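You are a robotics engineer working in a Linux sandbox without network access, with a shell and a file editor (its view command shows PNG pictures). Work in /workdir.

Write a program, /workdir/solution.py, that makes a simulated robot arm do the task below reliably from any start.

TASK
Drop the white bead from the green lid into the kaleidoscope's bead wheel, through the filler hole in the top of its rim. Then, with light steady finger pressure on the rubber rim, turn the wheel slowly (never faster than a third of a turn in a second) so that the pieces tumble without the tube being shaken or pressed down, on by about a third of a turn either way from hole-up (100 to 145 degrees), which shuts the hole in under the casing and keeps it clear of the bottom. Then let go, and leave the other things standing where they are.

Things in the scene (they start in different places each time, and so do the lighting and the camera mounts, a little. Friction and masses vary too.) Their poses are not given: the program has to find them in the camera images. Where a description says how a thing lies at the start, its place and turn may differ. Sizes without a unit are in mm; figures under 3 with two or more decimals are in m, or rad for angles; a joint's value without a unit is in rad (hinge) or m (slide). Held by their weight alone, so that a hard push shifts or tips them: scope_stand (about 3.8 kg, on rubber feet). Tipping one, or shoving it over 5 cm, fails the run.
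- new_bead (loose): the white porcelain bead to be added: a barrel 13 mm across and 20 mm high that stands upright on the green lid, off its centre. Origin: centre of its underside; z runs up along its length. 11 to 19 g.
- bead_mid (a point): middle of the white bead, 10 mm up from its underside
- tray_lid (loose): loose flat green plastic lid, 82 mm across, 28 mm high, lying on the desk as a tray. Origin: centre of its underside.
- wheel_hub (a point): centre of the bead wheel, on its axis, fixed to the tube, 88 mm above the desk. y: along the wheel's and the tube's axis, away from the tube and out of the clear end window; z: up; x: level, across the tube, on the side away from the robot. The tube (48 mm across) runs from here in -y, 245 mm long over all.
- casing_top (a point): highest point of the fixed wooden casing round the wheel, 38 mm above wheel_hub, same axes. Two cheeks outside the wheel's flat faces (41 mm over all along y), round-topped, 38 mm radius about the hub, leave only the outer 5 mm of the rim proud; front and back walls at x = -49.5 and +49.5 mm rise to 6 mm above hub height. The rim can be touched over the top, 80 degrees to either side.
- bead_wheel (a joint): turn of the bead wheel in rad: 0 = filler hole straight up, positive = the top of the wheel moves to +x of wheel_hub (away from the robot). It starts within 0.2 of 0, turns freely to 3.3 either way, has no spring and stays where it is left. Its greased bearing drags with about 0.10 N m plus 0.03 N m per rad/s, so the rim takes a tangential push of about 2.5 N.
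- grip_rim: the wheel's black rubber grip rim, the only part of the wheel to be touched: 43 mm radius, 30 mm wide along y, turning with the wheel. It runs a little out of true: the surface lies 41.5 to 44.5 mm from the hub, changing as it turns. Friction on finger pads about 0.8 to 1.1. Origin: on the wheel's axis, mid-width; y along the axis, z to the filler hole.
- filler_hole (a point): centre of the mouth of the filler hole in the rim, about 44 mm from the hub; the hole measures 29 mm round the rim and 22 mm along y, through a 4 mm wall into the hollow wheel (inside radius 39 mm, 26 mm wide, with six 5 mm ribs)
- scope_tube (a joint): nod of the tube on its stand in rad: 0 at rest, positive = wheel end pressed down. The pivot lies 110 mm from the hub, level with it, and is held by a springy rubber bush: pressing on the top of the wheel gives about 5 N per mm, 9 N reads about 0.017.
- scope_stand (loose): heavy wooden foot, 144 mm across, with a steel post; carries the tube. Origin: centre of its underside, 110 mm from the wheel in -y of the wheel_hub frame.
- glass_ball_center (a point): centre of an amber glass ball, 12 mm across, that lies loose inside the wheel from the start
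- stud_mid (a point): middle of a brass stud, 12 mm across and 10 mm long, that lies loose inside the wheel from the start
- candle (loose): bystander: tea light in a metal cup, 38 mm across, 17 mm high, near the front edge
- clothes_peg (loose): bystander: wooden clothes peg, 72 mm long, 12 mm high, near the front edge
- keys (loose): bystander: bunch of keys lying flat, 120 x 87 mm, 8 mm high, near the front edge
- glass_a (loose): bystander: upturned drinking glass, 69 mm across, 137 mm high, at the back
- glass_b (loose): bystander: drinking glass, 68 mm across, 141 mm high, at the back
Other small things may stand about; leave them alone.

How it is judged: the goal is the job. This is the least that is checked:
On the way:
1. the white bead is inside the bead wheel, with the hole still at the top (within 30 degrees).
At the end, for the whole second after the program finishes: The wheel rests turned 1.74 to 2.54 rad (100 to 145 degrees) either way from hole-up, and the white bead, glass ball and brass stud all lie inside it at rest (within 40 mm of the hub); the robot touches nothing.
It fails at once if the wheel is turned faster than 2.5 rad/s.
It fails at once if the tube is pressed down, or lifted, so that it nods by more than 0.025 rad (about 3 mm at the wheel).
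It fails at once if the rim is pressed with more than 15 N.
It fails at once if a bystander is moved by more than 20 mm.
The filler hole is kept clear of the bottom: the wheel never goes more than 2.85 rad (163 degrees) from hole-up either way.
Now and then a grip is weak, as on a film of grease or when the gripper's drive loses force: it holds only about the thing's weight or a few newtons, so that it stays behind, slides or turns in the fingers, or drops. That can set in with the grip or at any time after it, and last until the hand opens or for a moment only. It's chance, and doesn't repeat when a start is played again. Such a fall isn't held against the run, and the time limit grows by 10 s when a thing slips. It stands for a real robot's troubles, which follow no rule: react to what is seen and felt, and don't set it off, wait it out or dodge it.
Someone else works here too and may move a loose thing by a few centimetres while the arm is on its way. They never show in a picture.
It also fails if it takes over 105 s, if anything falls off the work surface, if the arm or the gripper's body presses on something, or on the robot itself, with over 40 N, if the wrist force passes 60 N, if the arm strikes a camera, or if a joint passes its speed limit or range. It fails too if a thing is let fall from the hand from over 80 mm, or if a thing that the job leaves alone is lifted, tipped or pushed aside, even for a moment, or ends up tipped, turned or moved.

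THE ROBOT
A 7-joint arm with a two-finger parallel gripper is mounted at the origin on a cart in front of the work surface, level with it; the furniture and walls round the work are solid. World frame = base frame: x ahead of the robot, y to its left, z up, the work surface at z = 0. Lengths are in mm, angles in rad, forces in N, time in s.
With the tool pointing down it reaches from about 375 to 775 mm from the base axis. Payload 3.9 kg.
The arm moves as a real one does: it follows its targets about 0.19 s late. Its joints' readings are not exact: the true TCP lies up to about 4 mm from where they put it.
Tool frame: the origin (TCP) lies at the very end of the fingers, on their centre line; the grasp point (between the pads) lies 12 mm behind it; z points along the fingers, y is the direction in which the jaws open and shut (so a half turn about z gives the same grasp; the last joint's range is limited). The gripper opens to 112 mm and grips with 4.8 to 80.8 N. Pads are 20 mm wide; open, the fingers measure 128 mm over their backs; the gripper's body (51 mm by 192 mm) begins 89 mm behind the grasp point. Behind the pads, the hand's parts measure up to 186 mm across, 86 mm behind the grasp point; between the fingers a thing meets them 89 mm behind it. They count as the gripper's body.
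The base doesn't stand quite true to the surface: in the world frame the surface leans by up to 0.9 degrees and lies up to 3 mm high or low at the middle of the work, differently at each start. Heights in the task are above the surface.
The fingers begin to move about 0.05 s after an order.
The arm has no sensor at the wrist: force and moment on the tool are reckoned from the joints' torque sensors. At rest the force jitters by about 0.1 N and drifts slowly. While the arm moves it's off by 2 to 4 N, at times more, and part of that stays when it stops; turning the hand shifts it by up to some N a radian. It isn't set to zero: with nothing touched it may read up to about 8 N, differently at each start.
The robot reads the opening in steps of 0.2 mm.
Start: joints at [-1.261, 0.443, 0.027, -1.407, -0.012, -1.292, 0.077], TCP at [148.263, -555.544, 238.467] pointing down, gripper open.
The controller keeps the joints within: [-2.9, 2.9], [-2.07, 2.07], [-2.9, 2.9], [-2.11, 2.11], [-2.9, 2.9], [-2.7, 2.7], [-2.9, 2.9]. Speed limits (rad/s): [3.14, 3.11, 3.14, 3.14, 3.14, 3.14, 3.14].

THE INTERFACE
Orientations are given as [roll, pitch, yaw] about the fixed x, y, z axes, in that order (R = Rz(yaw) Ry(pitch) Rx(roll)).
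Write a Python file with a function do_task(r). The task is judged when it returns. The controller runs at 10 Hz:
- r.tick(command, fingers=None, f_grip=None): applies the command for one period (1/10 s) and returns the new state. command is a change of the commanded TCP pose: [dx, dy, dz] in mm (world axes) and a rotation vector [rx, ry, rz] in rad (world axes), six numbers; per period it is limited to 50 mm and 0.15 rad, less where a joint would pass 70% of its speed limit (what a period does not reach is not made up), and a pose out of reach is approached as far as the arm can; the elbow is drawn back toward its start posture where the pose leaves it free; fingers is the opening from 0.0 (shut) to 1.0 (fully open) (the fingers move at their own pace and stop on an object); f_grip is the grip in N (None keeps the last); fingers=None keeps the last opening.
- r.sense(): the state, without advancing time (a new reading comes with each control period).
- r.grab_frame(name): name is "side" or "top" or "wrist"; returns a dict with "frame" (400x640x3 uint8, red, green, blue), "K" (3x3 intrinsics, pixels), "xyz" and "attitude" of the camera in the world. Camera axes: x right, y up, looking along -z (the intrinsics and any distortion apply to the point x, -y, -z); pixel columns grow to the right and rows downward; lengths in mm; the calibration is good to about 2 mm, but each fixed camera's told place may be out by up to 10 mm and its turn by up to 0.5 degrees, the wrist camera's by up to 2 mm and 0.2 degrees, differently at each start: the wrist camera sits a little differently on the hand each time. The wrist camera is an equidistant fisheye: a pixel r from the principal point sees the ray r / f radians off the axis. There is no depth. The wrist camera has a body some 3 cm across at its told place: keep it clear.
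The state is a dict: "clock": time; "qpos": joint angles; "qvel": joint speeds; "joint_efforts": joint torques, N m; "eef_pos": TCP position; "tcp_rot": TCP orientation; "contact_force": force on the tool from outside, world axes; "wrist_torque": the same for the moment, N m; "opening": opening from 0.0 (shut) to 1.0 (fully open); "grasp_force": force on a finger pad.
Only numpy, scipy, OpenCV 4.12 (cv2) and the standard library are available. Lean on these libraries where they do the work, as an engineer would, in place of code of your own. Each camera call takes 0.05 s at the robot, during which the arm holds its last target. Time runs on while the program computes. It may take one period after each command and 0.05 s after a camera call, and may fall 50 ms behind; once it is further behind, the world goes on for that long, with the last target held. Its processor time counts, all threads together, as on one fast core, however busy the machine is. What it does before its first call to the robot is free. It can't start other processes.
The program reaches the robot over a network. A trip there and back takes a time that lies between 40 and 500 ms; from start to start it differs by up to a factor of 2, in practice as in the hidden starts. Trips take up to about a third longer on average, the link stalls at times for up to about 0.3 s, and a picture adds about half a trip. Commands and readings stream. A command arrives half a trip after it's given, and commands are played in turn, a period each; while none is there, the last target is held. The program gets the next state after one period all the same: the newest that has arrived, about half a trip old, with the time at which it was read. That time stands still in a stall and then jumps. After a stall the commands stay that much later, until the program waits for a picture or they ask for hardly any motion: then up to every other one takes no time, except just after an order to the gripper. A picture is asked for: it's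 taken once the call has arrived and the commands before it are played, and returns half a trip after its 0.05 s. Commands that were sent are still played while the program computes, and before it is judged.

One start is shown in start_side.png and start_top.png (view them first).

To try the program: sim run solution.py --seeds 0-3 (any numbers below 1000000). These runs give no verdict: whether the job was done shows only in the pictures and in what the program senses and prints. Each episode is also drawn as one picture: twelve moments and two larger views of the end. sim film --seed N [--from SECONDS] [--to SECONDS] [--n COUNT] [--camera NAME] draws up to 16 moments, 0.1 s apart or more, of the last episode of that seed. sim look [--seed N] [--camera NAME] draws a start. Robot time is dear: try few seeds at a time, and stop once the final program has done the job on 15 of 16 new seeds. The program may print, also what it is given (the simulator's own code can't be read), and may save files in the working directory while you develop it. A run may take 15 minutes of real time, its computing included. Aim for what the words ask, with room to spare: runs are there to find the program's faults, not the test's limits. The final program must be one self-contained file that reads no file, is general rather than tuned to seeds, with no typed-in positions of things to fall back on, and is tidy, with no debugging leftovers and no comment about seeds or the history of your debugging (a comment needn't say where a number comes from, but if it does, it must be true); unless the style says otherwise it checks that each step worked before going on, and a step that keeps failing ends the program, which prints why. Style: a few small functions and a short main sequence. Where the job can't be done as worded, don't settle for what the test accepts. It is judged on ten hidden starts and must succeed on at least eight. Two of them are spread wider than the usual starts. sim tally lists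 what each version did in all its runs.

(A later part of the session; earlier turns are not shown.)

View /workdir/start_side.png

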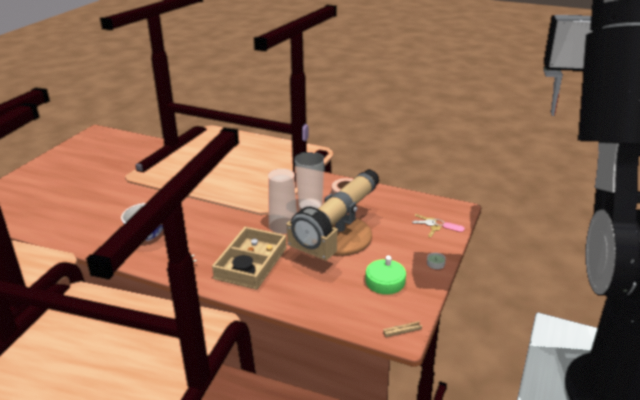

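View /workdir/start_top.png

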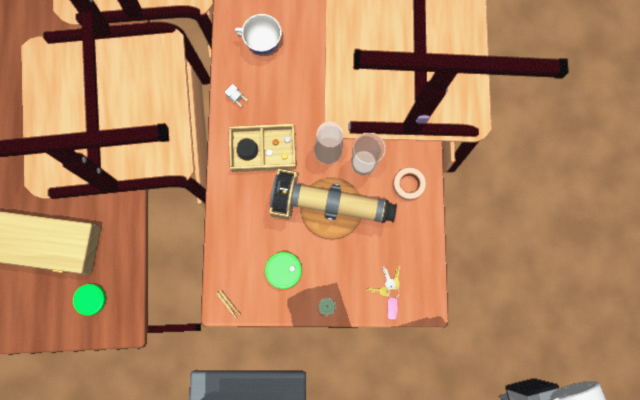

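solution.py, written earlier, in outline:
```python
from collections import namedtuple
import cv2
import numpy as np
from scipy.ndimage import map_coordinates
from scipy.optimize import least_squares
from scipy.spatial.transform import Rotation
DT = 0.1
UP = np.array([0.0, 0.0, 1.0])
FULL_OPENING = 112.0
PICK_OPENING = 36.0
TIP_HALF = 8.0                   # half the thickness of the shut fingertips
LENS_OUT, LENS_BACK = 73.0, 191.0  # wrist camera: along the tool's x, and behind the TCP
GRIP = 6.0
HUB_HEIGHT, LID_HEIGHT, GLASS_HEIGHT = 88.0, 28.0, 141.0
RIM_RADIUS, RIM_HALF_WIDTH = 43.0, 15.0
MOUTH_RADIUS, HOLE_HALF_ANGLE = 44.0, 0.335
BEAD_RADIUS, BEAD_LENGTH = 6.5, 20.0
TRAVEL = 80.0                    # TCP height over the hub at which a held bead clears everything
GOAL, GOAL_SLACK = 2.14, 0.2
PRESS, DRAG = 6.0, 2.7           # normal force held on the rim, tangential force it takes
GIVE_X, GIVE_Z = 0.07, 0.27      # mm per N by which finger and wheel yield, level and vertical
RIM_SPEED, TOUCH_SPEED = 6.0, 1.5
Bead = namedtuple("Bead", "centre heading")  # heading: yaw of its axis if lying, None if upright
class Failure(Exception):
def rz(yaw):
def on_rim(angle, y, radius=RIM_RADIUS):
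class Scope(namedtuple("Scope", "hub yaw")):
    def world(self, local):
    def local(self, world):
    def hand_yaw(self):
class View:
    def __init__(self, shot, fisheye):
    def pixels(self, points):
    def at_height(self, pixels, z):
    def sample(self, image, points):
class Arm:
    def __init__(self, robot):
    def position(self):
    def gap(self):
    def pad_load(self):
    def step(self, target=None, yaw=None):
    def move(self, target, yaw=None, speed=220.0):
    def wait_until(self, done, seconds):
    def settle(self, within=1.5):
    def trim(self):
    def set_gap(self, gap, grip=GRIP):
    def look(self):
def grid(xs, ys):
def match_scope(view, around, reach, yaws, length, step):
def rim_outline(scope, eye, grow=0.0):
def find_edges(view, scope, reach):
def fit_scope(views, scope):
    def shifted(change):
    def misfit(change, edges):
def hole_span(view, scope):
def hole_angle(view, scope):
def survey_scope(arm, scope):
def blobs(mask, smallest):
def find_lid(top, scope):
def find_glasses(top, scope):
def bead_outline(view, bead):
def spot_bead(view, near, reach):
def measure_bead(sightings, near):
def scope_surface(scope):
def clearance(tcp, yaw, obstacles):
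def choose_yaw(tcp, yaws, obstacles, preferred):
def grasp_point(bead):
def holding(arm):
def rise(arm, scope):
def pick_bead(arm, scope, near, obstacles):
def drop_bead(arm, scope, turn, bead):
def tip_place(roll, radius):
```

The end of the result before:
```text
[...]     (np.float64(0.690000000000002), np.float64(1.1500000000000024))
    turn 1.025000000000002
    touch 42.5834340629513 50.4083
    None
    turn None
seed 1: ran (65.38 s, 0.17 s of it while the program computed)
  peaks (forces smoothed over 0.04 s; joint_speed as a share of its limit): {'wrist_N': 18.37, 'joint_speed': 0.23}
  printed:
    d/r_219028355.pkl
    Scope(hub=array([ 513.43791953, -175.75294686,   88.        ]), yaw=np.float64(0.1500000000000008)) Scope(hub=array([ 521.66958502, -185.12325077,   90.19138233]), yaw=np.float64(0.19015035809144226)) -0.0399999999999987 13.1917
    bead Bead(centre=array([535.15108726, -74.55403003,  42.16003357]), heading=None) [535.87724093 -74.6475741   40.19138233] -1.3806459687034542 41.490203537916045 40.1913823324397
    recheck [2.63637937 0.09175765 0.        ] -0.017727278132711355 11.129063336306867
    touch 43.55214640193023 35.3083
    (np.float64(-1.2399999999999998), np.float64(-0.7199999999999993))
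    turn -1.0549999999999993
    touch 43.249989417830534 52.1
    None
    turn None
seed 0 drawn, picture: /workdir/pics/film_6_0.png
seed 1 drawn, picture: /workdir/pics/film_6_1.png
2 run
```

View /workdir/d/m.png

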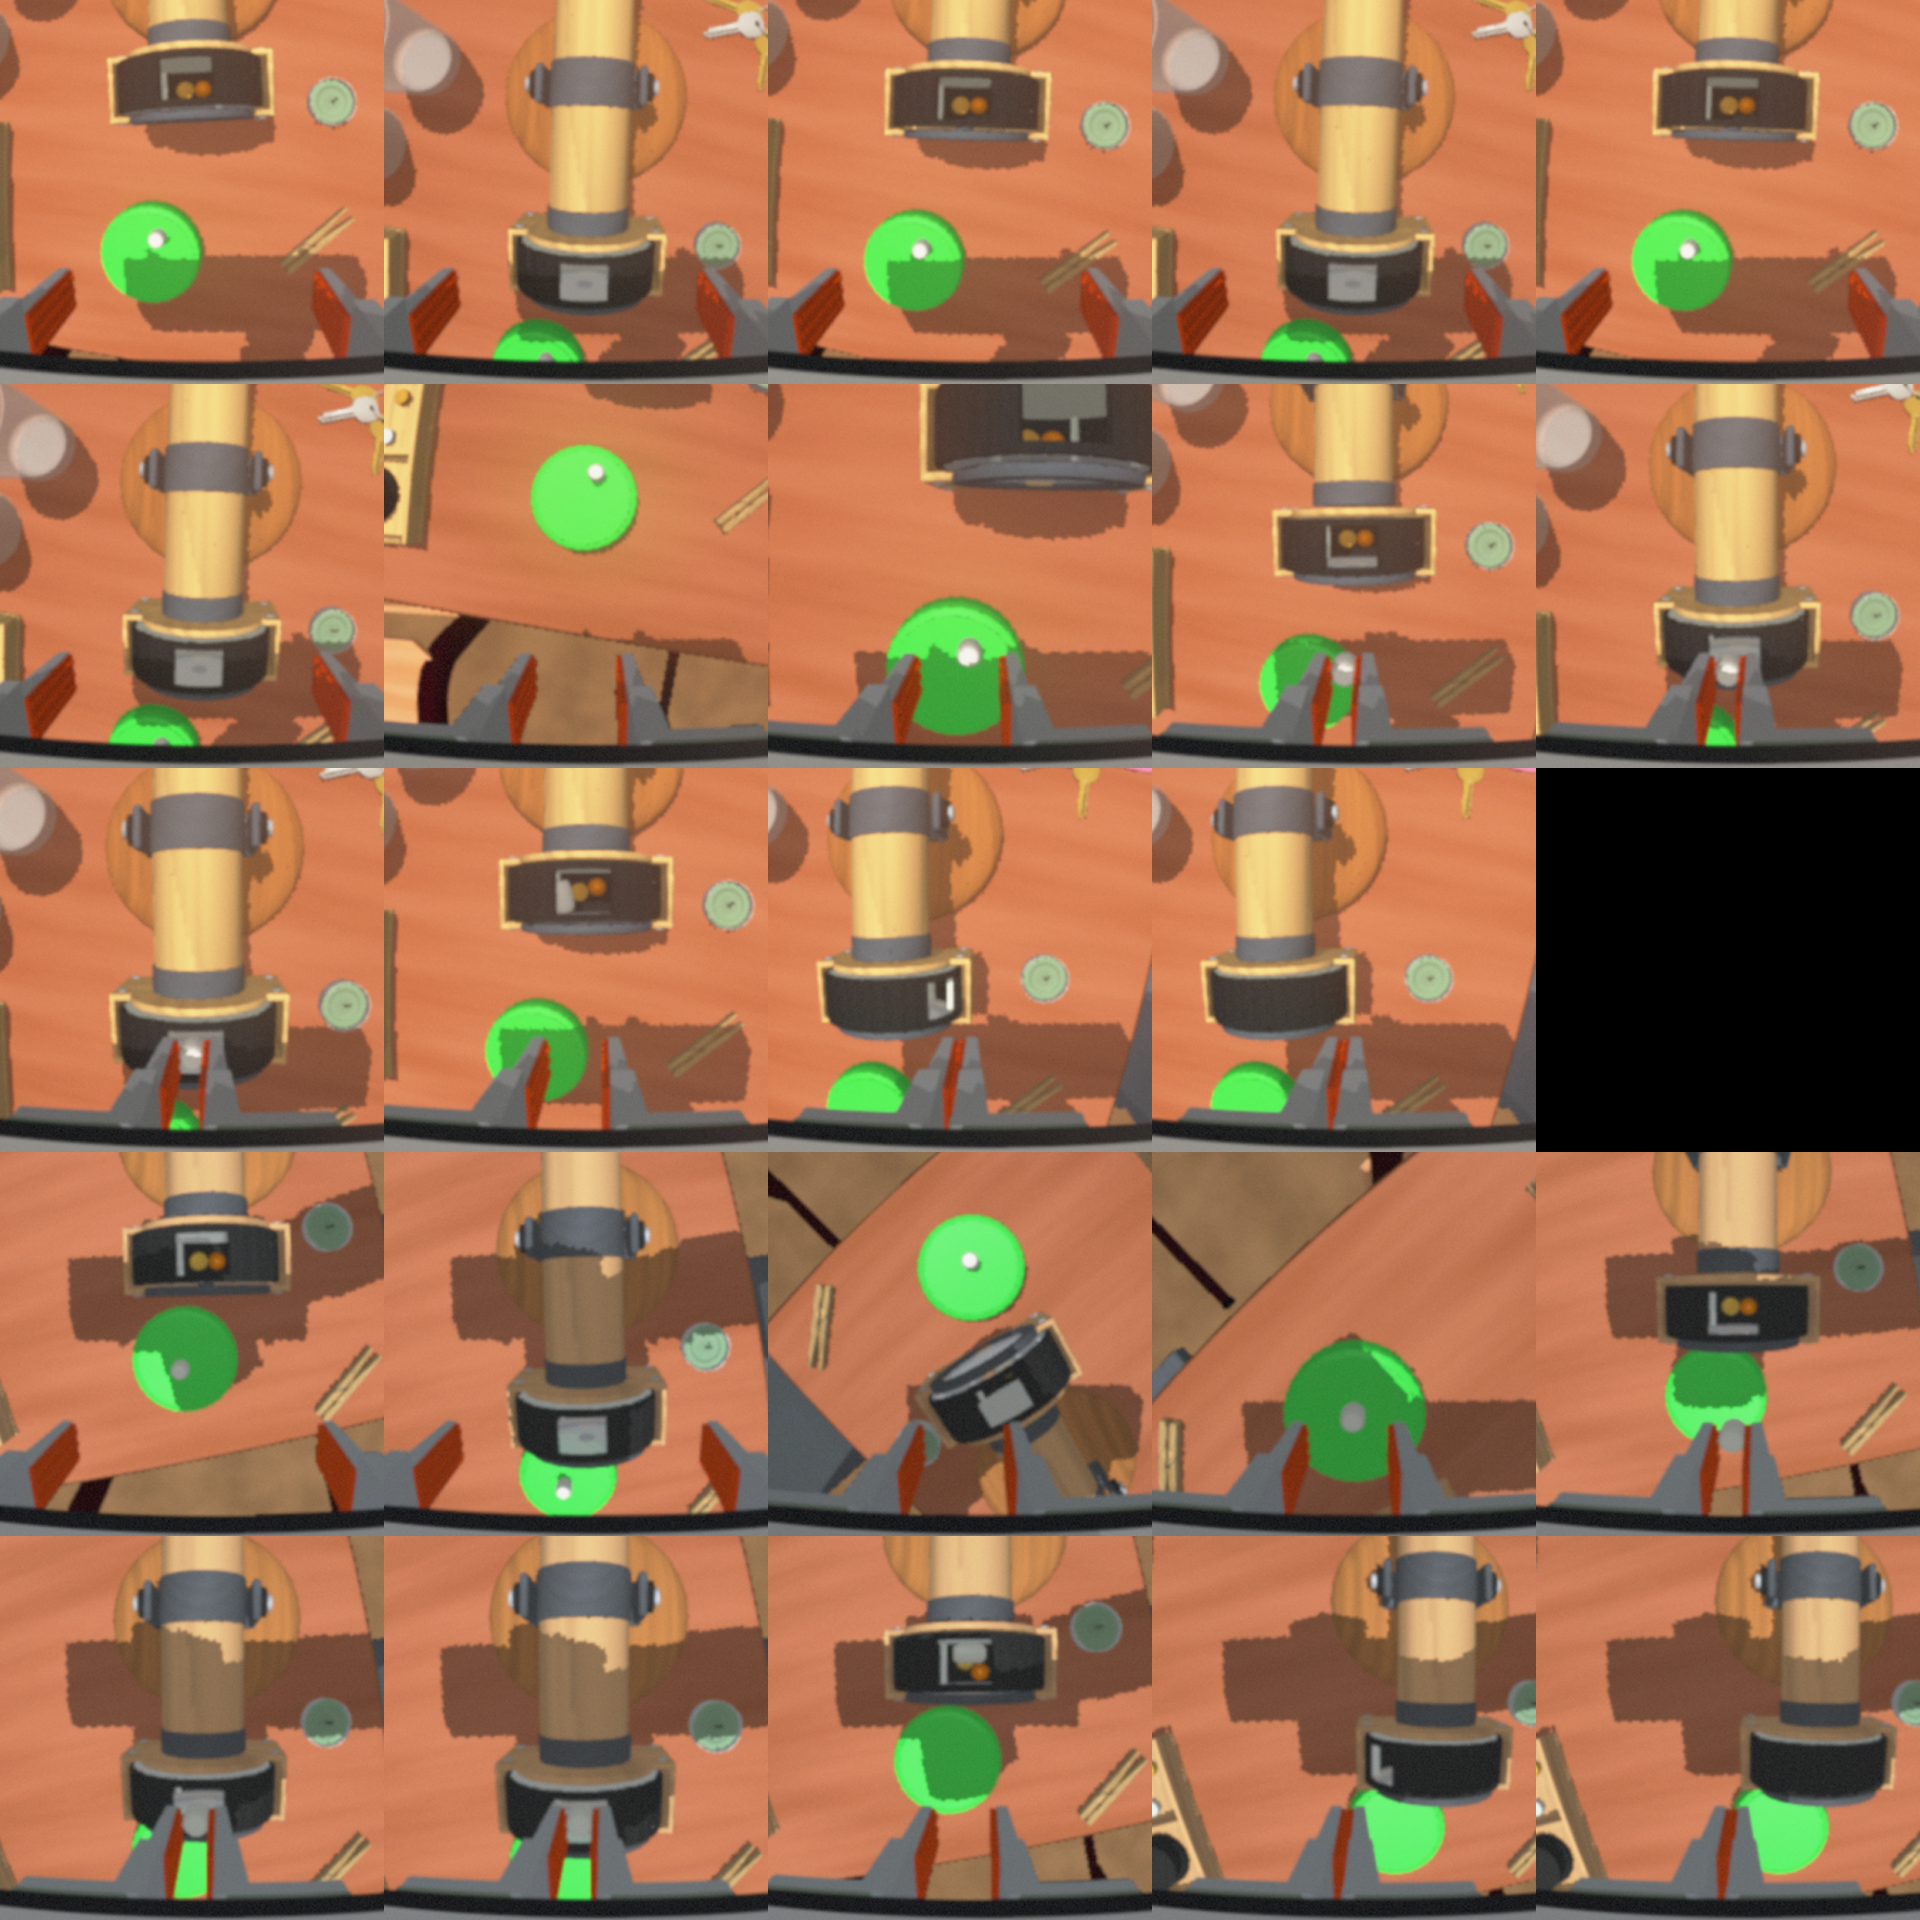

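```bash
cd /workdir; cat > plot.py <<'E'
import cv2,numpy as np,pickle,sys
out=[]
for f in sys.argv[1:]:
    P,L=pickle.load(open(f,'rb'))
    im=np.full((300,1900,3),255,np.uint8); t=np.array([s['clock'] for _,_,s in L]); T=max(70,t[-1])
    for n in range(0,21,5): cv2.line(im,(0,280-n*13),(1900,280-n*13),(200,200,200)); cv2.putText(im,str(n),(0,278-n*13),0,.4,(0,0,0))
    for n in range(0,int(T),5): cv2.putText(im,str(n),(int(n/T*1900),297),0,.4,(0,0,0))
    def pl(y,c): cv2.polylines(im,[np.c_[t/T*1900,280-13*np.array(y)].astype(np.int32)],False,c,1,cv2.LINE_AA)
    pl([s['eef_pos'][2]/10 for _,_,s in L],(255,150,0)); pl([s['opening']*112/2 for _,_,s in L],(0,180,0))
    pl([s['contact_force'][2]-L[60][2]['contact_force'][2]+2 for _,_,s in L],(200,150,200)); pl([2*s['grasp_force'] for _,_,s in L],(0,0,255))
    for p in P: cv2.circle(im,(int(t[min(p['i'],len(t)-1)]/T*1900),10),3,(0,0,0),-1)
    cv2.putText(im,f,(30,30),0,.5,(0,0,0)); out.append(im)
cv2.imwrite('d/m2.png',np.vstack(out))
E
python3 plot.py d/r_*.pkl
cat > t6.py <<'E'
from solution import *
import pickle,sys
np.set_printoptions(precision=2,suppress=True,linewidth=200)
for f in ('d/r_219028355.pkl','d/r_219029304.pkl'):
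  P,L=pickle.load(open(f,'rb'))
  print([ (round(s['clock'],2),s['eef_pos']) for _,_,s in L[:7]])
  for p in P[1:]:
    s=L[p['i']][2];print(p['i'],s['clock'],(p['xyz']-s['eef_pos'])@Rotation.from_euler('xyz',s['tcp_rot']).as_matrix(),s['eef_pos']-L[p['i']][0]-L[5][2]['eef_pos'])
P,L=pickle.load(open('d/r_219028355.pkl','rb'));V=[View(p,True) for p in P[1:]]
sc=Scope(np.array([521.67,-185.12,90.19]),.19);out=[]
for i in (0,2,4,8,1,3,5,11):
    v=V[i];c=v.pixels(sc.hub+[0,0,30]).astype(int);c[1]=max(c[1],64);im=v.rgb[c[1]-48:c[1]+48,c[0]-64:c[0]+64,::-1]
    im=cv2.resize((255*(im/255.)**.6).astype('uint8'),None,fx=4,fy=4,interpolation=cv2.INTER_CUBIC)
    for u in (v.pixels(rim_outline(sc,v.eye))-c+[64,48]+.5)*4: cv2.circle(im,tuple(u.astype(int)),1,(0,0,255),-1)
    e,n,ok=find_edges(v,sc,5)
    for u in (e[ok]-c+[64,48]+.5)*4: cv2.circle(im,tuple(u.astype(int)),1,(0,255,0),-1)
    out.append(im)
cv2.imwrite('d/m.png',np.vstack([np.hstack(out[:4]),np.hstack(out[4:])]))
E
python3 t6.py
```

View /workdir/d/m2.png

View /workdir/d/m.png

```text
[(0.47, array([ 148.21, -555.18,  237.83])), (0.59, array([ 148.22, -555.17,  237.84])), (0.69, array([ 148.2 , -555.2 ,  237.84])), (0.79, array([ 148.21, -555.21,  237.83])), (0.89, array([ 148.21, -555.19,  237.83])), (0.98, array([ 148.22, -555.21,  237.84])), (1.09, array([ 148.23, -555.18,  237.82]))]
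40 4.875 [  72.77   10.82 -191.23] [ 0.16 -0.65  0.69]
54 6.625 [  70.84    9.8  -190.96] [-0.54 -1.81  0.7 ]
67 8.225 [  72.75   10.55 -190.81] [-0.24 -0.67  0.79]
80 9.875 [  72.01   10.75 -190.93] [ 0.05 -0.29  0.76]
93 11.5667 [  72.73   10.79 -190.83] [-0.03 -0.62  0.64]
106 13.1917 [  72.11   10.84 -190.93] [-0.53 -1.16  0.86]
125 15.4333 [  71.44   10.21 -190.53] [-0.38 -0.3   0.45]
148 18.125 [  72.34   10.79 -191.21] [ 0.03 -0.96  0.76]
192 22.8667 [  72.04   10.53 -190.9 ] [-0.22 -0.88  0.71]
208 24.8 [  72.25   10.93 -190.88] [ 0.46 -0.29  0.54]
236 27.9667 [  72.41   10.89 -190.93] [ 0.02 -0.33  0.48]
257 30.4083 [  72.94   11.17 -190.94] [0.54 0.62 0.56]
416 46.6833 [  72.68   10.85 -191.1 ] [ 0.05 -0.35  0.45]
584 63.875 [  72.56   10.78 -191.07] [ 0.03 -0.38  0.49]
[(0.46, array([ 148.24, -555.19,  237.86])), (0.54, array([ 148.22, -555.19,  237.83])), (0.66, array([ 148.23, -555.19,  237.84])), (0.72, array([ 148.22, -555.19,  237.85])), (0.84, array([ 148.21, -555.19,  237.85])), (0.94, array([ 148.22, -555.18,  237.82])), (1.04, array([ 148.22, -555.19,  237.83]))]
43 5.0833 [  72.95   10.77 -191.23] [ 0.09 -0.85  0.7 ]
56 6.7 [  70.47   10.22 -190.79] [-0.58 -1.91  0.61]
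91 10.525 [  71.93   10.44 -188.85] [-0.27 -0.35  0.94]
113 13.0083 [  72.8    11.39 -191.65] [-1.17 -0.45  0.24]
179 20.0 [  71.54   10.66 -190.26] [-0.04 -0.3   0.58]
196 21.9917 [  72.4    10.86 -190.7 ] [ 0.07 -0.33  0.65]
225 25.3917 [  72.4    10.81 -190.19] [-0.27 -0.35 -0.41]
246 27.8833 [  72.97   10.85 -191.64] [ 0.09 -0.75  0.9 ]
410 44.6167 [  72.83   11.11 -190.94] [ 0.01 -0.41  0.76]
584 62.3833 [  72.76   11.08 -190.92] [-0.   -0.4   0.76]
```

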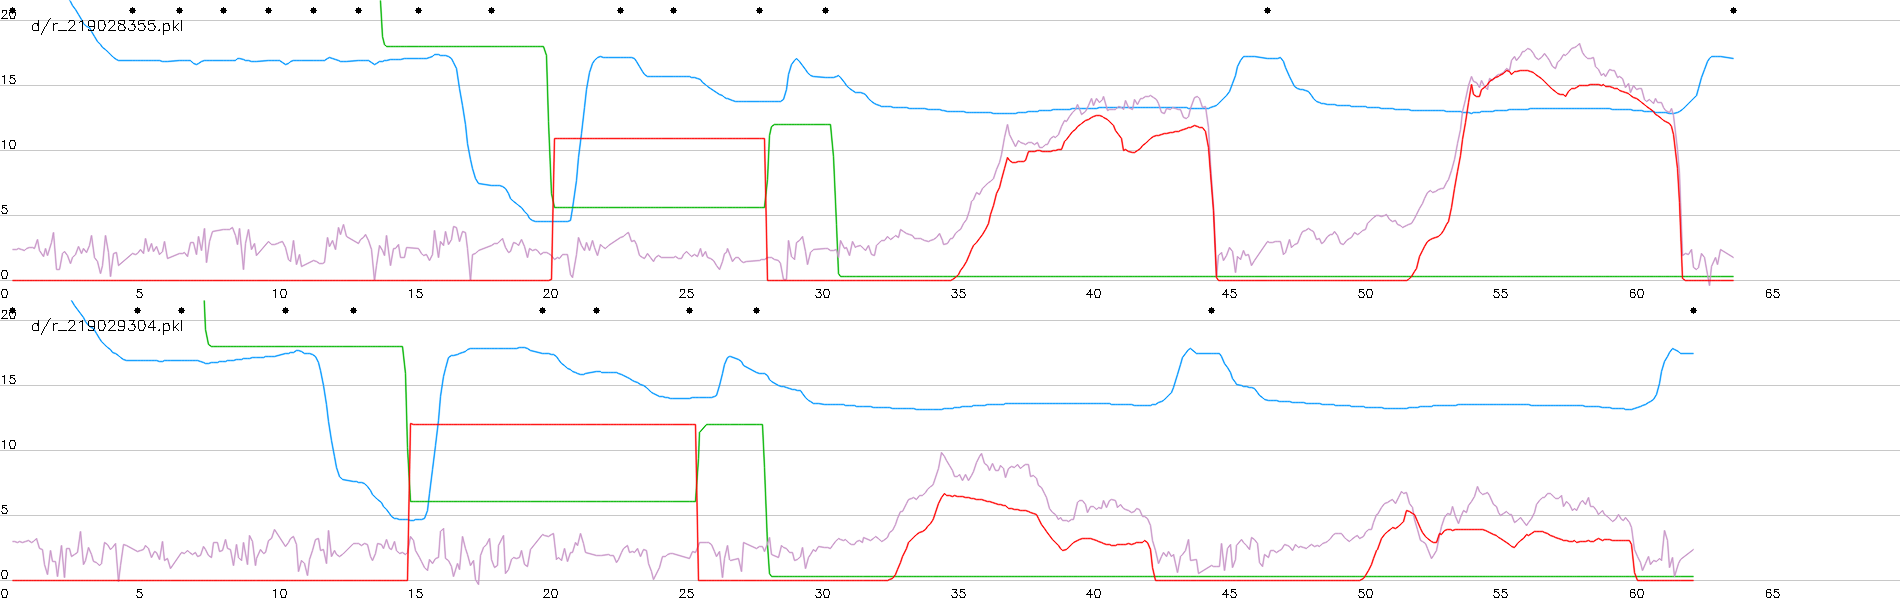

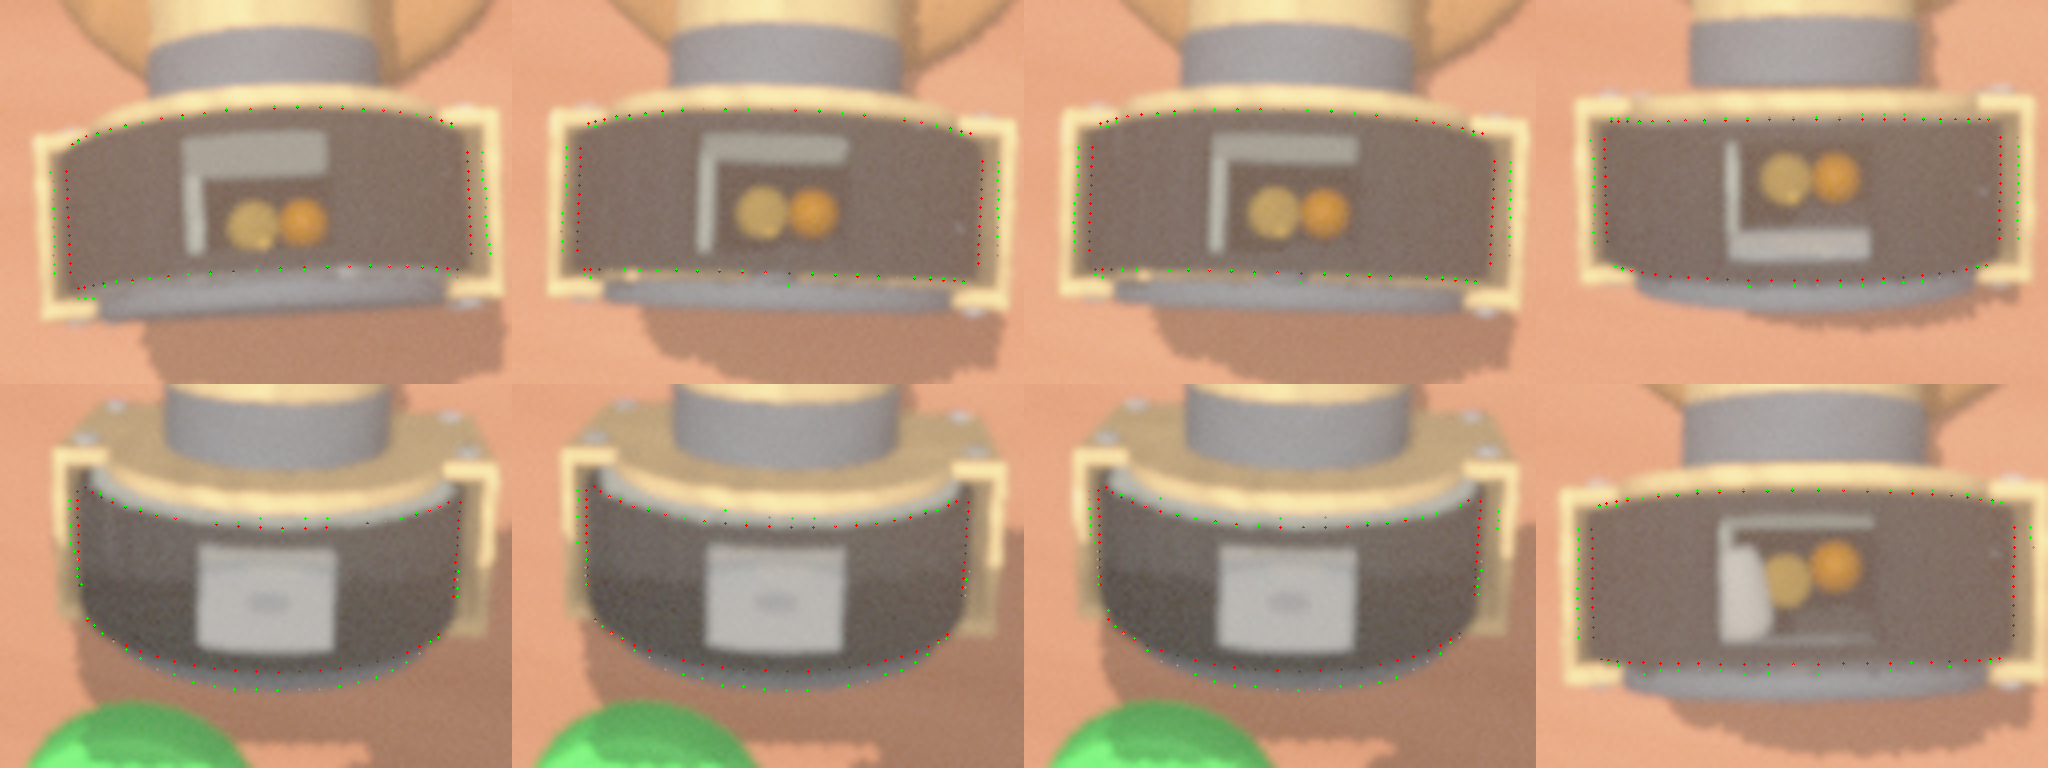

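```bash
cd /workdir; cat > t7.py <<'E'
from solution import *
import pickle,sys
np.set_printoptions(precision=2,suppress=True,linewidth=200,floatmode='fixed')
P,L=pickle.load(open('d/r_219028355.pkl','rb'))
sc=Scope(np.array([521.67,-185.12,90.19]),.19)
for i in list(range(290,400,4))+list(range(440,570,3)):
    c,k,s=L[i];c=sc.local(c+L[5][2]['eef_pos']);p=sc.local(s['eef_pos']);print(i,round(s['clock'],1),c,p,np.array([tip_contact(c)[1],tip_contact(p)[1],2*s['grasp_force']]),s['contact_force']@rz(.19),np.array(s['tcp_rot'])[:2]*57.3)
E
python3 t7.py
```

```text
290 33.7 [27.35  0.00 40.58] [27.62 -0.28 41.76] [44.96 46.14  0.00] [-2.22 -1.96  0.15] [-180.00    0.01]
294 34.1 [27.09  0.00 40.04] [27.33 -0.47 41.36] [44.36 45.65  0.00] [-1.76 -2.63 -0.02] [-180.01   -0.02]
298 34.5 [26.83  0.00 39.50] [27.08 -0.40 40.82] [43.76 45.06  0.00] [-1.78 -2.75  0.27] [-180.00   -0.01]
302 34.9 [26.58  0.00 38.96] [26.74 -0.31 39.76] [43.16 43.95  0.00] [-1.65 -2.73 -0.20] [179.98   0.02]
306 35.3 [26.32  0.00 38.42] [26.55 -0.28 39.29] [42.56 43.45  0.46] [-1.58 -2.30  0.78] [180.00   0.02]
310 35.7 [26.13  0.00 38.02] [26.48 -0.24 38.81] [42.12 42.98  1.95] [-1.07 -1.78  2.34] [-180.00    0.01]
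314 36.1 [25.84  0.00 38.11] [26.42 -0.16 38.54] [42.08 42.72  3.18] [-0.51 -1.11  3.57] [-179.99    0.02]
318 36.5 [24.89  0.00 38.61] [26.30 -0.14 38.35] [42.14 42.49  5.00] [ 1.13 -0.83  4.51] [-179.99    0.02]
322 36.9 [23.21 -0.00 39.43] [26.00 -0.10 37.93] [42.26 41.98  7.70] [ 3.93 -0.60  6.64] [-179.99    0.03]
326 37.3 [20.97 -0.00 40.16] [24.89  0.09 38.06] [42.20 41.64  9.01] [ 5.79 -0.68  7.71] [-180.00    0.03]
330 37.7 [18.71 -0.00 40.84] [22.97  0.25 38.86] [42.22 41.65  9.15] [ 5.76 -1.12  7.45] [-179.99    0.02]
334 38.1 [16.44 -0.00 41.49] [20.93  0.37 39.54] [42.34 41.60  9.92] [ 5.98 -1.60  7.39] [-179.99    0.02]
338 38.5 [14.13 -0.00 42.01] [18.89  0.52 40.21] [42.45 41.66  9.91] [ 6.34 -3.73  7.35] [-179.99    0.01]
342 38.9 [11.79 -0.00 42.37] [16.97  0.65 40.70] [42.54 41.67  9.98] [ 6.16 -4.20  7.92] [-179.98    0.00]
346 39.3 [ 9.42 -0.00 42.64] [14.53  0.68 41.18] [42.66 41.70 10.84] [ 5.97 -3.22  9.12] [-180.01   -0.01]
350 39.7 [ 7.04 -0.00 42.98] [11.98  0.72 41.55] [42.98 41.74 11.79] [ 4.70 -1.79 10.44] [179.98  -0.03]
354 40.1 [ 4.64 -0.00 43.34] [ 9.20  0.73 41.90] [43.34 41.91 12.38] [ 3.60 -1.32 10.35] [179.91  -0.04]
358 40.5 [ 2.24 -0.00 43.72] [ 6.67  0.72 42.17] [43.72 42.17 12.62] [ 2.45  0.01 10.60] [179.85  -0.05]
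362 40.9 [-0.16 -0.00 44.00] [ 3.95  0.68 42.43] [44.00 42.43 12.16] [ 3.45  0.52 10.08] [179.78  -0.06]
366 41.3 [-2.56 -0.00 44.03] [ 1.04  0.60 42.60] [44.03 42.60 10.88] [ 3.21  0.69 10.23] [179.72  -0.07]
370 41.7 [-4.96 -0.00 43.75] [-1.47  0.59 42.56] [43.75 42.56  9.80] [ 1.41  0.29 10.12] [179.71  -0.06]
374 42.1 [-7.36 -0.00 43.62] [-3.26  0.63 42.45] [43.62 42.45 10.34] [ 2.75  0.18 10.89] [179.77  -0.07]
378 42.5 [-9.79 -0.01 43.65] [-5.23  0.66 42.45] [43.69 42.45 11.01] [ 2.73  0.74 11.00] [179.81  -0.08]
382 42.9 [-12.23  -0.01  43.60] [-7.89  0.69 42.50] [43.80 42.50 11.26] [ 0.98 -0.06  9.79] [179.79  -0.07]
386 43.3 [-14.67  -0.01  43.37] [-10.61   0.70  42.42] [43.88 42.50 11.39] [ 0.73  1.02 10.15] [179.76  -0.06]
390 43.7 [-16.63  -0.01  43.08] [-13.36   0.72  42.16] [43.94 42.50 11.64] [ 1.79 -0.19  9.37] [179.72  -0.05]
394 44.1 [-17.38  -0.01  43.43] [-15.86   0.73  41.83] [44.43 42.56 11.80] [ 1.07 -0.69 11.08] [179.67  -0.03]
398 44.5 [-18.69  -0.01  49.49] [-16.82   0.64  42.02] [50.63 42.94 10.23] [ 0.78 -0.49  8.68] [179.67  -0.04]
440 49.1 [24.16 -0.00 43.40] [25.25  1.10 44.58] [46.31 47.80  0.00] [ 0.52 -1.97  0.48] [-180.00    0.01]
443 49.4 [24.00 -0.00 42.98] [24.42 -0.00 44.12] [45.86 47.07  0.00] [ 0.47 -2.65 -0.26] [-180.01    0.01]
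446 49.7 [23.84 -0.00 42.56] [24.20 -0.12 43.72] [45.41 46.63  0.00] [ 0.29 -2.91  0.16] [-180.01    0.01]
449 50.0 [23.69 -0.00 42.14] [23.99 -0.17 43.29] [44.96 46.15  0.00] [ 0.24 -3.07  0.49] [-180.01    0.01]
452 50.3 [23.53 -0.00 41.72] [23.86 -0.15 42.89] [44.51 45.73  0.00] [-0.20 -3.02  0.84] [-180.01    0.01]
455 50.6 [23.37 -0.00 41.29] [23.66 -0.16 42.43] [44.06 45.23  0.00] [-0.06 -3.47  1.80] [-180.01    0.02]
458 50.9 [23.22 -0.00 40.87] [23.51 -0.19 42.02] [43.61 44.79  0.00] [ 0.27 -3.38  1.83] [-180.01    0.01]
461 51.2 [23.06 -0.00 40.45] [23.33 -0.18 41.61] [43.16 44.35  0.00] [ 0.37 -2.90  1.64] [-180.01    0.02]
464 51.5 [22.90 -0.00 40.03] [23.18 -0.18 41.17] [42.71 43.88  0.00] [ 0.05 -2.80  1.27] [-180.01    0.02]
467 51.8 [22.75 -0.00 39.61] [23.06 -0.17 40.76] [42.26 43.46  0.00] [ 0.17 -2.69  1.13] [-180.00    0.01]
470 52.1 [22.59 -0.00 39.18] [22.96 -0.18 40.42] [41.81 43.10  0.62] [ 0.19 -2.63  1.70] [-180.00    0.01]
473 52.4 [22.59 -0.00 39.19] [22.84 -0.32 40.13] [41.82 42.79  2.27] [ 1.09 -0.98  2.86] [-179.99   -0.00]
476 52.7 [22.56 -0.00 39.25] [22.77 -0.29 39.94] [41.87 42.59  3.09] [ 1.43 -0.34  3.84] [-179.99   -0.00]
479 53.0 [22.16 -0.00 39.44] [22.75 -0.26 39.91] [41.90 42.55  3.35] [ 1.59 -0.29  3.93] [-179.99    0.00]
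482 53.3 [21.34 -0.00 39.75] [22.64 -0.17 39.79] [41.93 42.40  4.28] [ 3.04 -0.35  4.45] [-180.00    0.01]
485 53.6 [20.10 -0.00 40.18] [22.41 -0.13 39.42] [41.96 41.97  7.00] [4.35 1.49 6.22] [-180.00    0.01]
488 53.9 [18.50 -0.00 40.81] [21.57  0.09 38.92] [42.14 41.22 10.79] [5.13 2.03 9.95] [179.95   0.05]
491 54.2 [16.82 -0.00 41.40] [21.01  0.34 38.20] [42.32 40.36 15.05] [ 7.00  4.00 12.65] [179.93   0.07]
494 54.5 [15.09 -0.00 41.81] [19.54  0.38 38.88] [42.41 40.56 14.09] [ 6.01  2.99 11.80] [179.94   0.06]
497 54.8 [13.36 -0.00 42.25] [17.44  0.42 39.49] [42.59 40.60 15.06] [ 6.87  3.81 11.62] [179.88   0.05]
500 55.1 [11.61 -0.00 42.68] [15.36  0.47 39.94] [42.83 40.62 15.59] [ 6.67  5.80 12.60] [179.82   0.05]
503 55.4 [ 9.83 -0.00 43.03] [13.22  0.52 40.42] [43.07 40.76 15.86] [ 6.24  7.13 12.93] [179.75   0.05]
506 55.7 [ 8.03 -0.00 43.33] [11.36  0.56 40.79] [43.33 40.93 15.84] [ 5.99  7.55 13.87] [179.74   0.05]
509 56.0 [ 6.23 -0.00 43.58] [ 9.18  0.59 41.08] [43.58 41.10 16.10] [ 5.22  7.93 14.23] [179.70   0.07]
512 56.3 [ 4.43 -0.00 43.83] [ 7.10  0.62 41.30] [43.83 41.30 16.11] [ 4.14  8.97 14.76] [179.66   0.08]
515 56.6 [ 2.63 -0.00 44.03] [ 5.07  0.63 41.51] [44.03 41.51 15.85] [ 4.58  7.60 14.05] [179.62   0.09]
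518 56.9 [ 0.83 -0.00 44.15] [ 2.69  0.61 41.64] [44.15 41.64 15.26] [ 2.78  7.61 14.37] [179.57   0.11]
521 57.2 [-0.97 -0.00 44.13] [ 0.56  0.59 41.68] [44.13 41.68 14.64] [ 2.36  8.09 13.42] [179.52   0.12]
524 57.5 [-2.77 -0.00 44.01] [-1.43  0.56 41.64] [44.01 41.64 14.28] [ 2.15  8.36 13.93] [179.50   0.12]
527 57.8 [-4.57 -0.00 43.89] [-3.05  0.48 41.61] [43.89 41.61 14.49] [ 3.85  8.61 14.46] [179.52   0.11]
530 58.1 [-6.37 -0.00 43.94] [-4.35  0.47 41.57] [43.94 41.57 14.81] [ 2.98  8.90 14.94] [179.56   0.10]
533 58.4 [-8.17 -0.00 43.98] [-6.10  0.46 41.60] [43.98 41.60 14.99] [ 3.42  9.06 14.21] [179.59   0.09]
536 58.7 [-10.02  -0.01  43.97] [-8.16  0.45 41.59] [44.02 41.59 15.04] [ 3.05  7.72 14.04] [179.56   0.10]
539 59.0 [-11.85  -0.01  43.85] [-10.34   0.49  41.56] [44.02 41.62 14.99] [ 2.17  7.59 12.70] [179.51   0.12]
542 59.3 [-13.69  -0.01  43.67] [-12.52   0.47  41.42] [44.04 41.66 14.90] [ 0.96  7.24 13.12] [179.47   0.13]
545 59.6 [-15.51  -0.01  43.39] [-14.56   0.47  41.20] [44.04 41.72 14.70] [ 1.57  7.15 12.55] [179.42   0.14]
548 59.9 [-17.32  -0.01  43.03] [-16.67   0.44  40.89] [44.03 41.80 14.39] [ 1.09  6.49 11.80] [179.38   0.15]
551 60.2 [-19.10  -0.01  42.58] [-18.84   0.42  40.49] [44.01 41.92 14.07] [-1.34  6.14 11.95] [179.33   0.16]
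554 60.5 [-20.88  -0.01  42.08] [-21.00   0.36  40.02] [44.01 42.08 13.66] [-2.75  5.26 11.67] [179.28   0.17]
557 60.8 [-22.40  -0.01  41.58] [-23.03   0.34  39.46] [44.00 42.22 13.20] [-2.98  5.30 10.83] [179.24   0.18]
560 61.1 [-23.22  -0.01  41.29] [-25.07   0.29  38.84] [44.00 42.42 12.64] [-3.10  5.40 10.58] [179.20   0.19]
563 61.4 [-23.87  -0.01  42.65] [-26.70   0.23  38.29] [45.51 42.61 12.17] [-4.01  5.05 10.02] [179.16   0.19]
566 61.7 [-25.65  -0.01  47.42] [-27.34   0.18  38.22] [50.59 42.84 11.16] [-4.00  4.76  9.65] [179.16   0.19]
569 62.0 [-26.72  -0.01  50.28] [-27.48  -1.18  40.65] [53.65 45.08  0.10] [-1.86 -2.28 -1.17] [179.39   0.04]
```

```bash
cd /workdir; cat > t7.py <<'E'
from solution import *
import pickle,sys
np.set_printoptions(precision=2,suppress=True,linewidth=220,floatmode='fixed')
for f,sc,rg in (('d/r_219028355.pkl',Scope(np.array([521.67,-185.12,90.19]),.19),range(461,584,3)),('d/r_219029304.pkl',Scope(np.array([471.6,-103.48,93.38]),-.18),range(280,400,4))):
  P,L=pickle.load(open(f,'rb'));q0=L[rg[0]][2]['qpos'];t0=L[rg[0]][2]['joint_efforts']
  for i in rg:
    c,k,s=L[i];c=sc.local(L[i-5][0]+L[5][2]['eef_pos']);p=sc.local(s['eef_pos']);print(i,p-c,round(2*s['grasp_force'],1),(s['qpos']-q0)*1e3,s['joint_efforts']-t0,round(np.degrees(s['tcp_rot'][0])%360,2))
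  print(q0)
E
python3 t7.py
```

```text
461 [ 0.01 -0.18  0.46] 0.0 [0.00 0.00 0.00 0.00 0.00 0.00 0.00] [0.00 0.00 0.00 0.00 0.00 0.00 0.00] 180.01
464 [ 0.01 -0.18  0.44] 0.0 [-0.10  0.23 -0.00 -0.93 -0.01  1.14 -0.13] [ 0.06 -0.18 -0.50  0.16 -0.13  0.08 -0.01] 180.01
467 [ 0.05 -0.17  0.45] 0.0 [-0.20  0.42  0.02 -1.81 -0.01  2.28 -0.30] [-0.09 -0.26 -1.19  0.20 -0.23  0.05 -0.03] 180.01
470 [ 0.11 -0.18  0.53] 0.6 [-0.24  0.53 -0.03 -2.65 -0.02  3.39 -0.39] [-0.12  0.05 -1.83  0.06 -0.32  0.05 -0.00] 180.02
473 [ 0.15 -0.32  0.67] 2.3 [-0.22  0.68 -0.41 -3.33  0.06  4.49 -0.46] [-0.42  0.71 -1.48 -0.40 -0.34  0.01 -0.04] 180.03
476 [ 0.19 -0.29  0.78] 3.1 [-0.25  0.77 -0.40 -3.73  0.08  4.94 -0.44] [-1.06  1.18 -1.41 -0.74 -0.48 -0.01 -0.09] 180.03
479 [ 0.16 -0.26  0.70] 3.4 [-0.20  0.80 -0.41 -3.78  0.09  4.94 -0.43] [-1.81  1.02 -1.30 -0.88 -0.62 -0.13 -0.14] 180.02
482 [ 0.17 -0.17  0.50] 4.3 [-0.20  0.80 -0.37 -4.13  0.10  5.08 -0.83] [-3.25 -2.17 -1.54 -1.77 -0.71 -0.29 -0.10] 180.01
485 [ 0.47 -0.13 -0.10] 7.0 [-0.40  0.77 -0.30 -5.26  0.15  6.18 -1.50] [ -3.39 -10.52  -2.44  -2.71  -0.74  -0.85  -0.13] 180.01
488 [ 0.59  0.09 -0.97] 10.8 [-0.78  0.74 -0.25 -6.80  0.24  6.19 -2.59] [ -4.07 -18.06  -2.87  -4.14  -0.41  -0.72  -0.13] 179.94
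491 [ 1.41  0.34 -2.19] 15.0 [-0.90  0.67 -0.20 -9.06  0.30  7.95 -4.08] [ -5.56 -27.13  -4.59  -5.51  -0.27  -1.20  -0.20] 179.92
494 [ 1.60  0.38 -2.12] 14.1 [ -1.82  -2.62  -0.27 -12.66   0.21   8.46  -5.78] [ -4.69 -25.42  -5.65  -4.94  -0.12  -1.11  -0.19] 179.93
497 [ 1.19  0.42 -2.07] 15.1 [ -2.17  -5.96  -1.50 -16.78   0.28   8.43  -7.53] [ -5.59 -25.53  -5.63  -4.85   0.21  -0.90  -0.08] 179.87
500 [ 0.85  0.47 -1.98] 15.6 [ -2.77  -9.01  -2.44 -20.76   0.30   8.33  -9.26] [ -6.47 -25.01  -6.25  -4.63   0.28  -0.50  -0.09] 179.8
503 [ 0.44  0.52 -1.98] 15.9 [ -3.40 -12.19  -3.39 -24.90   0.33   8.27 -11.08] [ -6.92 -24.79  -6.61  -4.26   0.52  -0.10  -0.09] 179.74
506 [ 0.34  0.56 -2.01] 15.8 [ -3.98 -15.31  -4.38 -29.22   0.70   9.28 -12.94] [ -7.23 -24.18  -6.74  -4.31   0.52  -0.18  -0.11] 179.73
509 [-0.06  0.60 -2.05] 16.1 [ -4.77 -18.42  -5.66 -33.73   1.48   9.93 -14.87] [ -7.11 -23.99  -6.50  -3.98   0.53   0.12  -0.09] 179.69
512 [-0.33  0.62 -2.10] 16.1 [ -5.50 -21.28  -6.80 -38.05   1.98  10.62 -16.77] [ -7.23 -23.65  -6.48  -3.57   0.48   0.43  -0.16] 179.65
515 [-0.56  0.63 -2.15] 15.8 [ -6.17 -24.10  -7.96 -42.33   2.45  11.39 -18.60] [ -6.73 -24.10  -6.20  -3.57   0.65   0.40  -0.04] 179.61
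518 [-1.13  0.61 -2.26] 15.3 [ -6.99 -27.15  -9.32 -47.26   2.94  12.34 -20.67] [ -6.06 -23.80  -5.47  -3.04   0.84   0.75  -0.16] 179.55
521 [-1.47  0.59 -2.41] 14.6 [ -7.74 -29.85 -10.59 -51.83   3.45  13.47 -22.69] [ -6.17 -24.28  -5.54  -2.46   0.73   0.94  -0.15] 179.51
524 [-1.66  0.57 -2.51] 14.3 [ -8.42 -32.37 -11.82 -56.34   3.97  14.94 -24.64] [ -6.25 -23.93  -5.55  -2.46   0.74   1.07  -0.10] 179.48
527 [-1.48  0.48 -2.48] 14.5 [ -9.02 -34.93 -12.90 -60.84   4.39  17.39 -26.75] [ -6.94 -23.44  -6.21  -3.24   0.95   0.74   0.01] 179.5
530 [-0.98  0.48 -2.39] 14.8 [ -9.57 -37.23 -13.87 -64.87   5.25  19.88 -28.67] [ -6.74 -22.93  -5.93  -3.19   0.72   0.72  -0.10] 179.55
533 [-0.93  0.47 -2.30] 15.0 [-10.23 -40.07 -15.02 -69.65   5.94  22.26 -30.93] [ -6.93 -23.19  -6.23  -3.17   0.61   0.58  -0.03] 179.58
536 [-1.19  0.46 -2.36] 15.0 [-10.94 -42.67 -16.31 -74.19   6.48  23.63 -32.99] [ -6.25 -23.27  -5.68  -3.10   0.84   0.64  -0.02] 179.54
539 [-1.55  0.49 -2.43] 15.0 [-11.66 -45.35 -17.61 -78.90   7.00  24.88 -35.02] [ -5.95 -23.99  -5.45  -2.27   0.76   0.87  -0.03] 179.5
542 [-1.90  0.47 -2.52] 14.9 [-12.40 -47.79 -18.96 -83.57   7.46  26.25 -37.09] [ -5.27 -23.70  -4.72  -1.99   0.97   1.18  -0.04] 179.45
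545 [-2.09  0.48 -2.59] 14.7 [-13.04 -49.97 -20.24 -88.02   7.91  27.74 -39.02] [ -5.49 -24.11  -5.03  -2.00   0.99   1.16   0.03] 179.41
548 [-2.38  0.44 -2.70] 14.4 [-13.81 -52.14 -21.56 -92.75   8.39  29.52 -40.99] [ -5.03 -24.37  -4.64  -1.62   1.14   1.33   0.07] 179.37
551 [-2.73  0.43 -2.79] 14.1 [-14.53 -54.23 -22.89 -97.63   8.77  31.44 -43.03] [ -4.04 -24.29  -3.58  -0.80   1.28   1.76  -0.09] 179.31
554 [-3.09  0.37 -2.87] 13.7 [ -15.30  -56.20  -24.28 -102.54    9.21   33.60  -45.05] [ -3.19 -24.38  -2.79  -0.37   1.49   1.99  -0.15] 179.27
557 [-3.34  0.35 -2.97] 13.2 [ -16.00  -57.95  -25.58 -107.34    9.66   35.90  -47.00] [ -3.12 -24.78  -2.78  -0.03   1.54   2.10  -0.09] 179.23
560 [-3.61  0.30 -3.06] 12.6 [ -16.73  -59.63  -26.88 -112.21   10.05   38.40  -49.00] [ -3.18 -24.87  -2.76   0.24   1.60   2.19  -0.09] 179.19
563 [-3.96  0.24 -3.16] 12.2 [ -17.25  -60.83  -28.02 -116.05   10.38   40.43  -50.57] [ -2.63 -25.12  -2.25   0.68   1.68   2.34  -0.13] 179.15
566 [-3.99  0.19 -3.01] 11.2 [ -17.45  -61.57  -28.59 -117.56   10.62   41.19  -51.38] [ -2.47 -25.89  -2.12   0.76   1.82   2.18  -0.12] 179.15
569 [-3.07 -1.17 -3.44] 0.1 [ -18.47  -66.18  -29.98 -117.81   10.65   41.64  -52.56] [  0.14 -33.39  -0.60   3.21   2.49  -0.74  -0.16] 179.38
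572 [-1.78 -0.65 -0.95] 0.0 [ -19.19  -80.11  -30.93 -117.86   14.22   34.73  -54.04] [  0.25 -28.55  -1.33   9.68   2.92  -2.71  -0.01] 179.81
575 [-1.09 -0.27  4.00] 0.0 [ -19.15  -91.28  -30.93 -106.97   15.13   13.27  -54.31] [  1.62 -33.59  -0.16  13.72   2.86  -2.84   0.10] 179.87
578 [-0.18 -0.46  0.76] 0.0 [ -19.12 -113.72  -30.95  -81.80   15.14  -30.67  -54.31] [  1.49 -29.39   1.86  11.84   1.72  -2.68   0.84] 180.08
581 [-4.65 -0.69  1.44] 0.0 [ -17.26 -139.94  -35.63 -111.61   15.15  -30.60  -53.34] [ 20.32 -30.23  -1.15   0.69   2.93   0.25   1.00] 179.87
[-0.26  0.53  0.01 -1.56 -0.00 -1.05  1.13]
280 [ 0.30 -0.04  0.58] 0.0 [0.00 0.00 0.00 0.00 0.00 0.00 0.00] [0.00 0.00 0.00 0.00 0.00 0.00 0.00] 180.02
284 [-0.12  0.02  0.39] 0.0 [-0.93  0.95  1.07 -0.82  0.01  1.13  0.56] [ 0.13  0.08  0.21  1.19 -1.25  0.15  0.01] 179.98
288 [-0.05 -0.30  0.44] 0.0 [-1.89  1.98  2.15 -0.86 -1.41  2.31  0.86] [ 0.08  0.09  0.08  1.70 -1.50 -0.00  0.01] 179.98
292 [ 0.00 -0.35  0.53] 0.0 [-2.74  2.89  3.18 -0.85 -1.91  3.37  1.12] [ 0.06  0.03  0.14  2.40 -1.51  0.18 -0.02] 179.99
296 [ 0.12 -0.33  0.47] 0.1 [-3.51  3.87  4.12 -0.81 -2.19  4.40  1.29] [ 0.28  0.19  0.42  2.71 -1.40  0.34 -0.01] 179.99
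300 [-0.06 -0.29  0.53] 1.8 [-4.21  4.80  4.94 -0.84 -2.30  4.97  1.50] [ 0.04  0.76  0.36  2.73 -1.48  0.68 -0.02] 179.97
304 [-0.13 -0.27  0.69] 3.3 [-4.80  5.26  5.67 -0.84 -2.48  5.39  1.71] [-0.28  0.92  0.14  2.60 -1.71  1.12 -0.01] 179.96
308 [-0.14 -0.26  0.59] 3.9 [-5.37  5.39  6.42 -0.91 -2.81  5.49  1.95] [-0.48  1.05  0.05  3.80 -1.81  1.31  0.03] 179.96
312 [-0.69 -0.25  0.05] 4.8 [-5.98  5.73  7.11 -0.85 -2.99  5.50  2.17] [-0.71  1.38 -0.16  9.31 -1.92  0.50  0.01] 179.94
316 [ 0.06 -0.17 -0.02] 6.5 [-7.34  7.15  8.43  3.35 -3.11  4.71  2.58] [-1.03  2.09 -0.22 13.49 -2.28 -0.95  0.01] 180.05
320 [ 0.11 -0.24  0.00] 6.4 [-8.90  9.26  9.97  9.49 -3.91  0.96  2.88] [-0.96  1.26 -0.25 14.00 -2.13 -0.89 -0.00] 180.07
324 [ 0.38 -0.25  0.07] 6.3 [-10.73  11.99  11.72  16.42  -4.53  -2.67   3.30] [-0.67  1.00  0.04 13.83 -1.98 -1.08 -0.06] 180.1
328 [ 0.63 -0.25  0.14] 6.2 [-12.54  14.82  13.50  23.18  -5.13  -5.96   3.67] [-0.50  1.67  0.31 13.47 -1.85 -1.01 -0.06] 180.13
332 [ 0.71 -0.25  0.15] 6.0 [-14.36  17.80  15.31  29.50  -5.73  -8.83   4.04] [-0.91  1.09 -0.19 13.66 -2.07 -1.03 -0.01] 180.15
336 [ 0.85 -0.28  0.18] 5.8 [-16.30  21.07  17.21  35.89  -6.38 -11.48   4.45] [-0.86  1.13 -0.15 13.39 -2.02 -1.19 -0.00] 180.18
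340 [ 1.14 -0.31  0.22] 5.5 [-18.37  24.72  19.27  42.55  -7.06 -13.95   4.87] [-0.28  1.10  0.37 12.78 -1.69 -1.50 -0.09] 180.2
344 [ 1.30 -0.31  0.25] 5.4 [-20.34  28.39  21.27  48.81  -7.69 -16.07   5.28] [ 0.11  0.91  0.77 12.64 -1.48 -1.66 -0.11] 180.23
348 [ 1.41 -0.37  0.26] 5.1 [-22.45  32.27  23.36  54.97  -8.43 -18.09   5.76] [-0.28  0.34  0.32 13.11 -1.68 -1.51 -0.08] 180.24
352 [ 0.62 -0.47  0.41] 4.0 [-24.59  36.48  25.33  62.13  -9.06 -24.00   6.20] [ 0.25 -0.35  0.61 12.57 -1.40 -2.08 -0.03] 180.07
356 [ 0.37 -0.53  0.53] 2.9 [-26.72  40.64  27.41  68.91  -9.77 -27.79   6.70] [ 0.45 -1.26  0.70 13.20 -1.35 -2.00 -0.06] 180.0
360 [ 0.31 -0.55  0.56] 2.3 [-28.72  44.65  29.48  74.96 -10.45 -29.89   7.13] [ 0.10 -1.76  0.37 13.96 -1.50 -1.66 -0.00] 179.99
364 [ 0.46 -0.46  0.64] 3.0 [-30.75  48.86  31.72  81.18 -11.05 -31.61   7.61] [-0.20 -1.44  0.22 14.00 -1.57 -1.39  0.01] 180.0
368 [ 0.48 -0.46  0.70] 3.2 [-32.69  52.91  33.74  87.30 -11.70 -33.53   8.08] [-0.02 -1.99  0.29 14.09 -1.49 -1.47  0.03] 180.01
372 [ 0.39 -0.43  0.63] 3.0 [-34.58  56.88  35.78  93.35 -12.35 -35.72   8.57] [-0.03 -2.00  0.37 14.08 -1.40 -1.41  0.07] 180.0
376 [ 0.45 -0.42  0.61] 2.7 [-36.52  60.96  37.83  99.48 -13.02 -37.64   9.10] [-0.26 -2.02  0.17 14.48 -1.56 -1.14  0.08] 180.0
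380 [ 0.42 -0.36  0.61] 2.7 [-38.28  65.01  39.79 105.06 -13.61 -39.10   9.57] [-0.10 -2.24  0.26 13.99 -1.42 -1.46  0.07] 180.01
384 [ 0.49 -0.35  0.60] 2.8 [-40.15  69.30  41.70 110.68 -14.08 -40.26  10.05] [-0.13 -2.79  0.18 14.22 -1.66 -1.41  0.07] 180.01
388 [ 0.38 -0.33  0.64] 2.9 [-41.67  72.90  43.53 115.16 -14.92 -41.10  10.51] [ 0.11 -3.08  0.34 13.80 -1.40 -1.67  0.06] 180.01
392 [ 0.44 -0.22  1.28] 1.0 [-42.74  74.07  44.87 118.38 -15.29 -43.50  11.04] [ 0.23 -8.61  0.27 13.60 -1.36 -2.32  0.02] 179.99
396 [-0.09 -0.29 -0.10] 0.0 [-43.74  73.84  46.12 128.55 -16.63 -59.03  12.00] [ -0.29 -39.03  -0.48  13.33  -1.72  -2.66   0.02] 179.69
[-0.05  0.33 -0.10 -1.88  0.04 -0.92  1.58]
```

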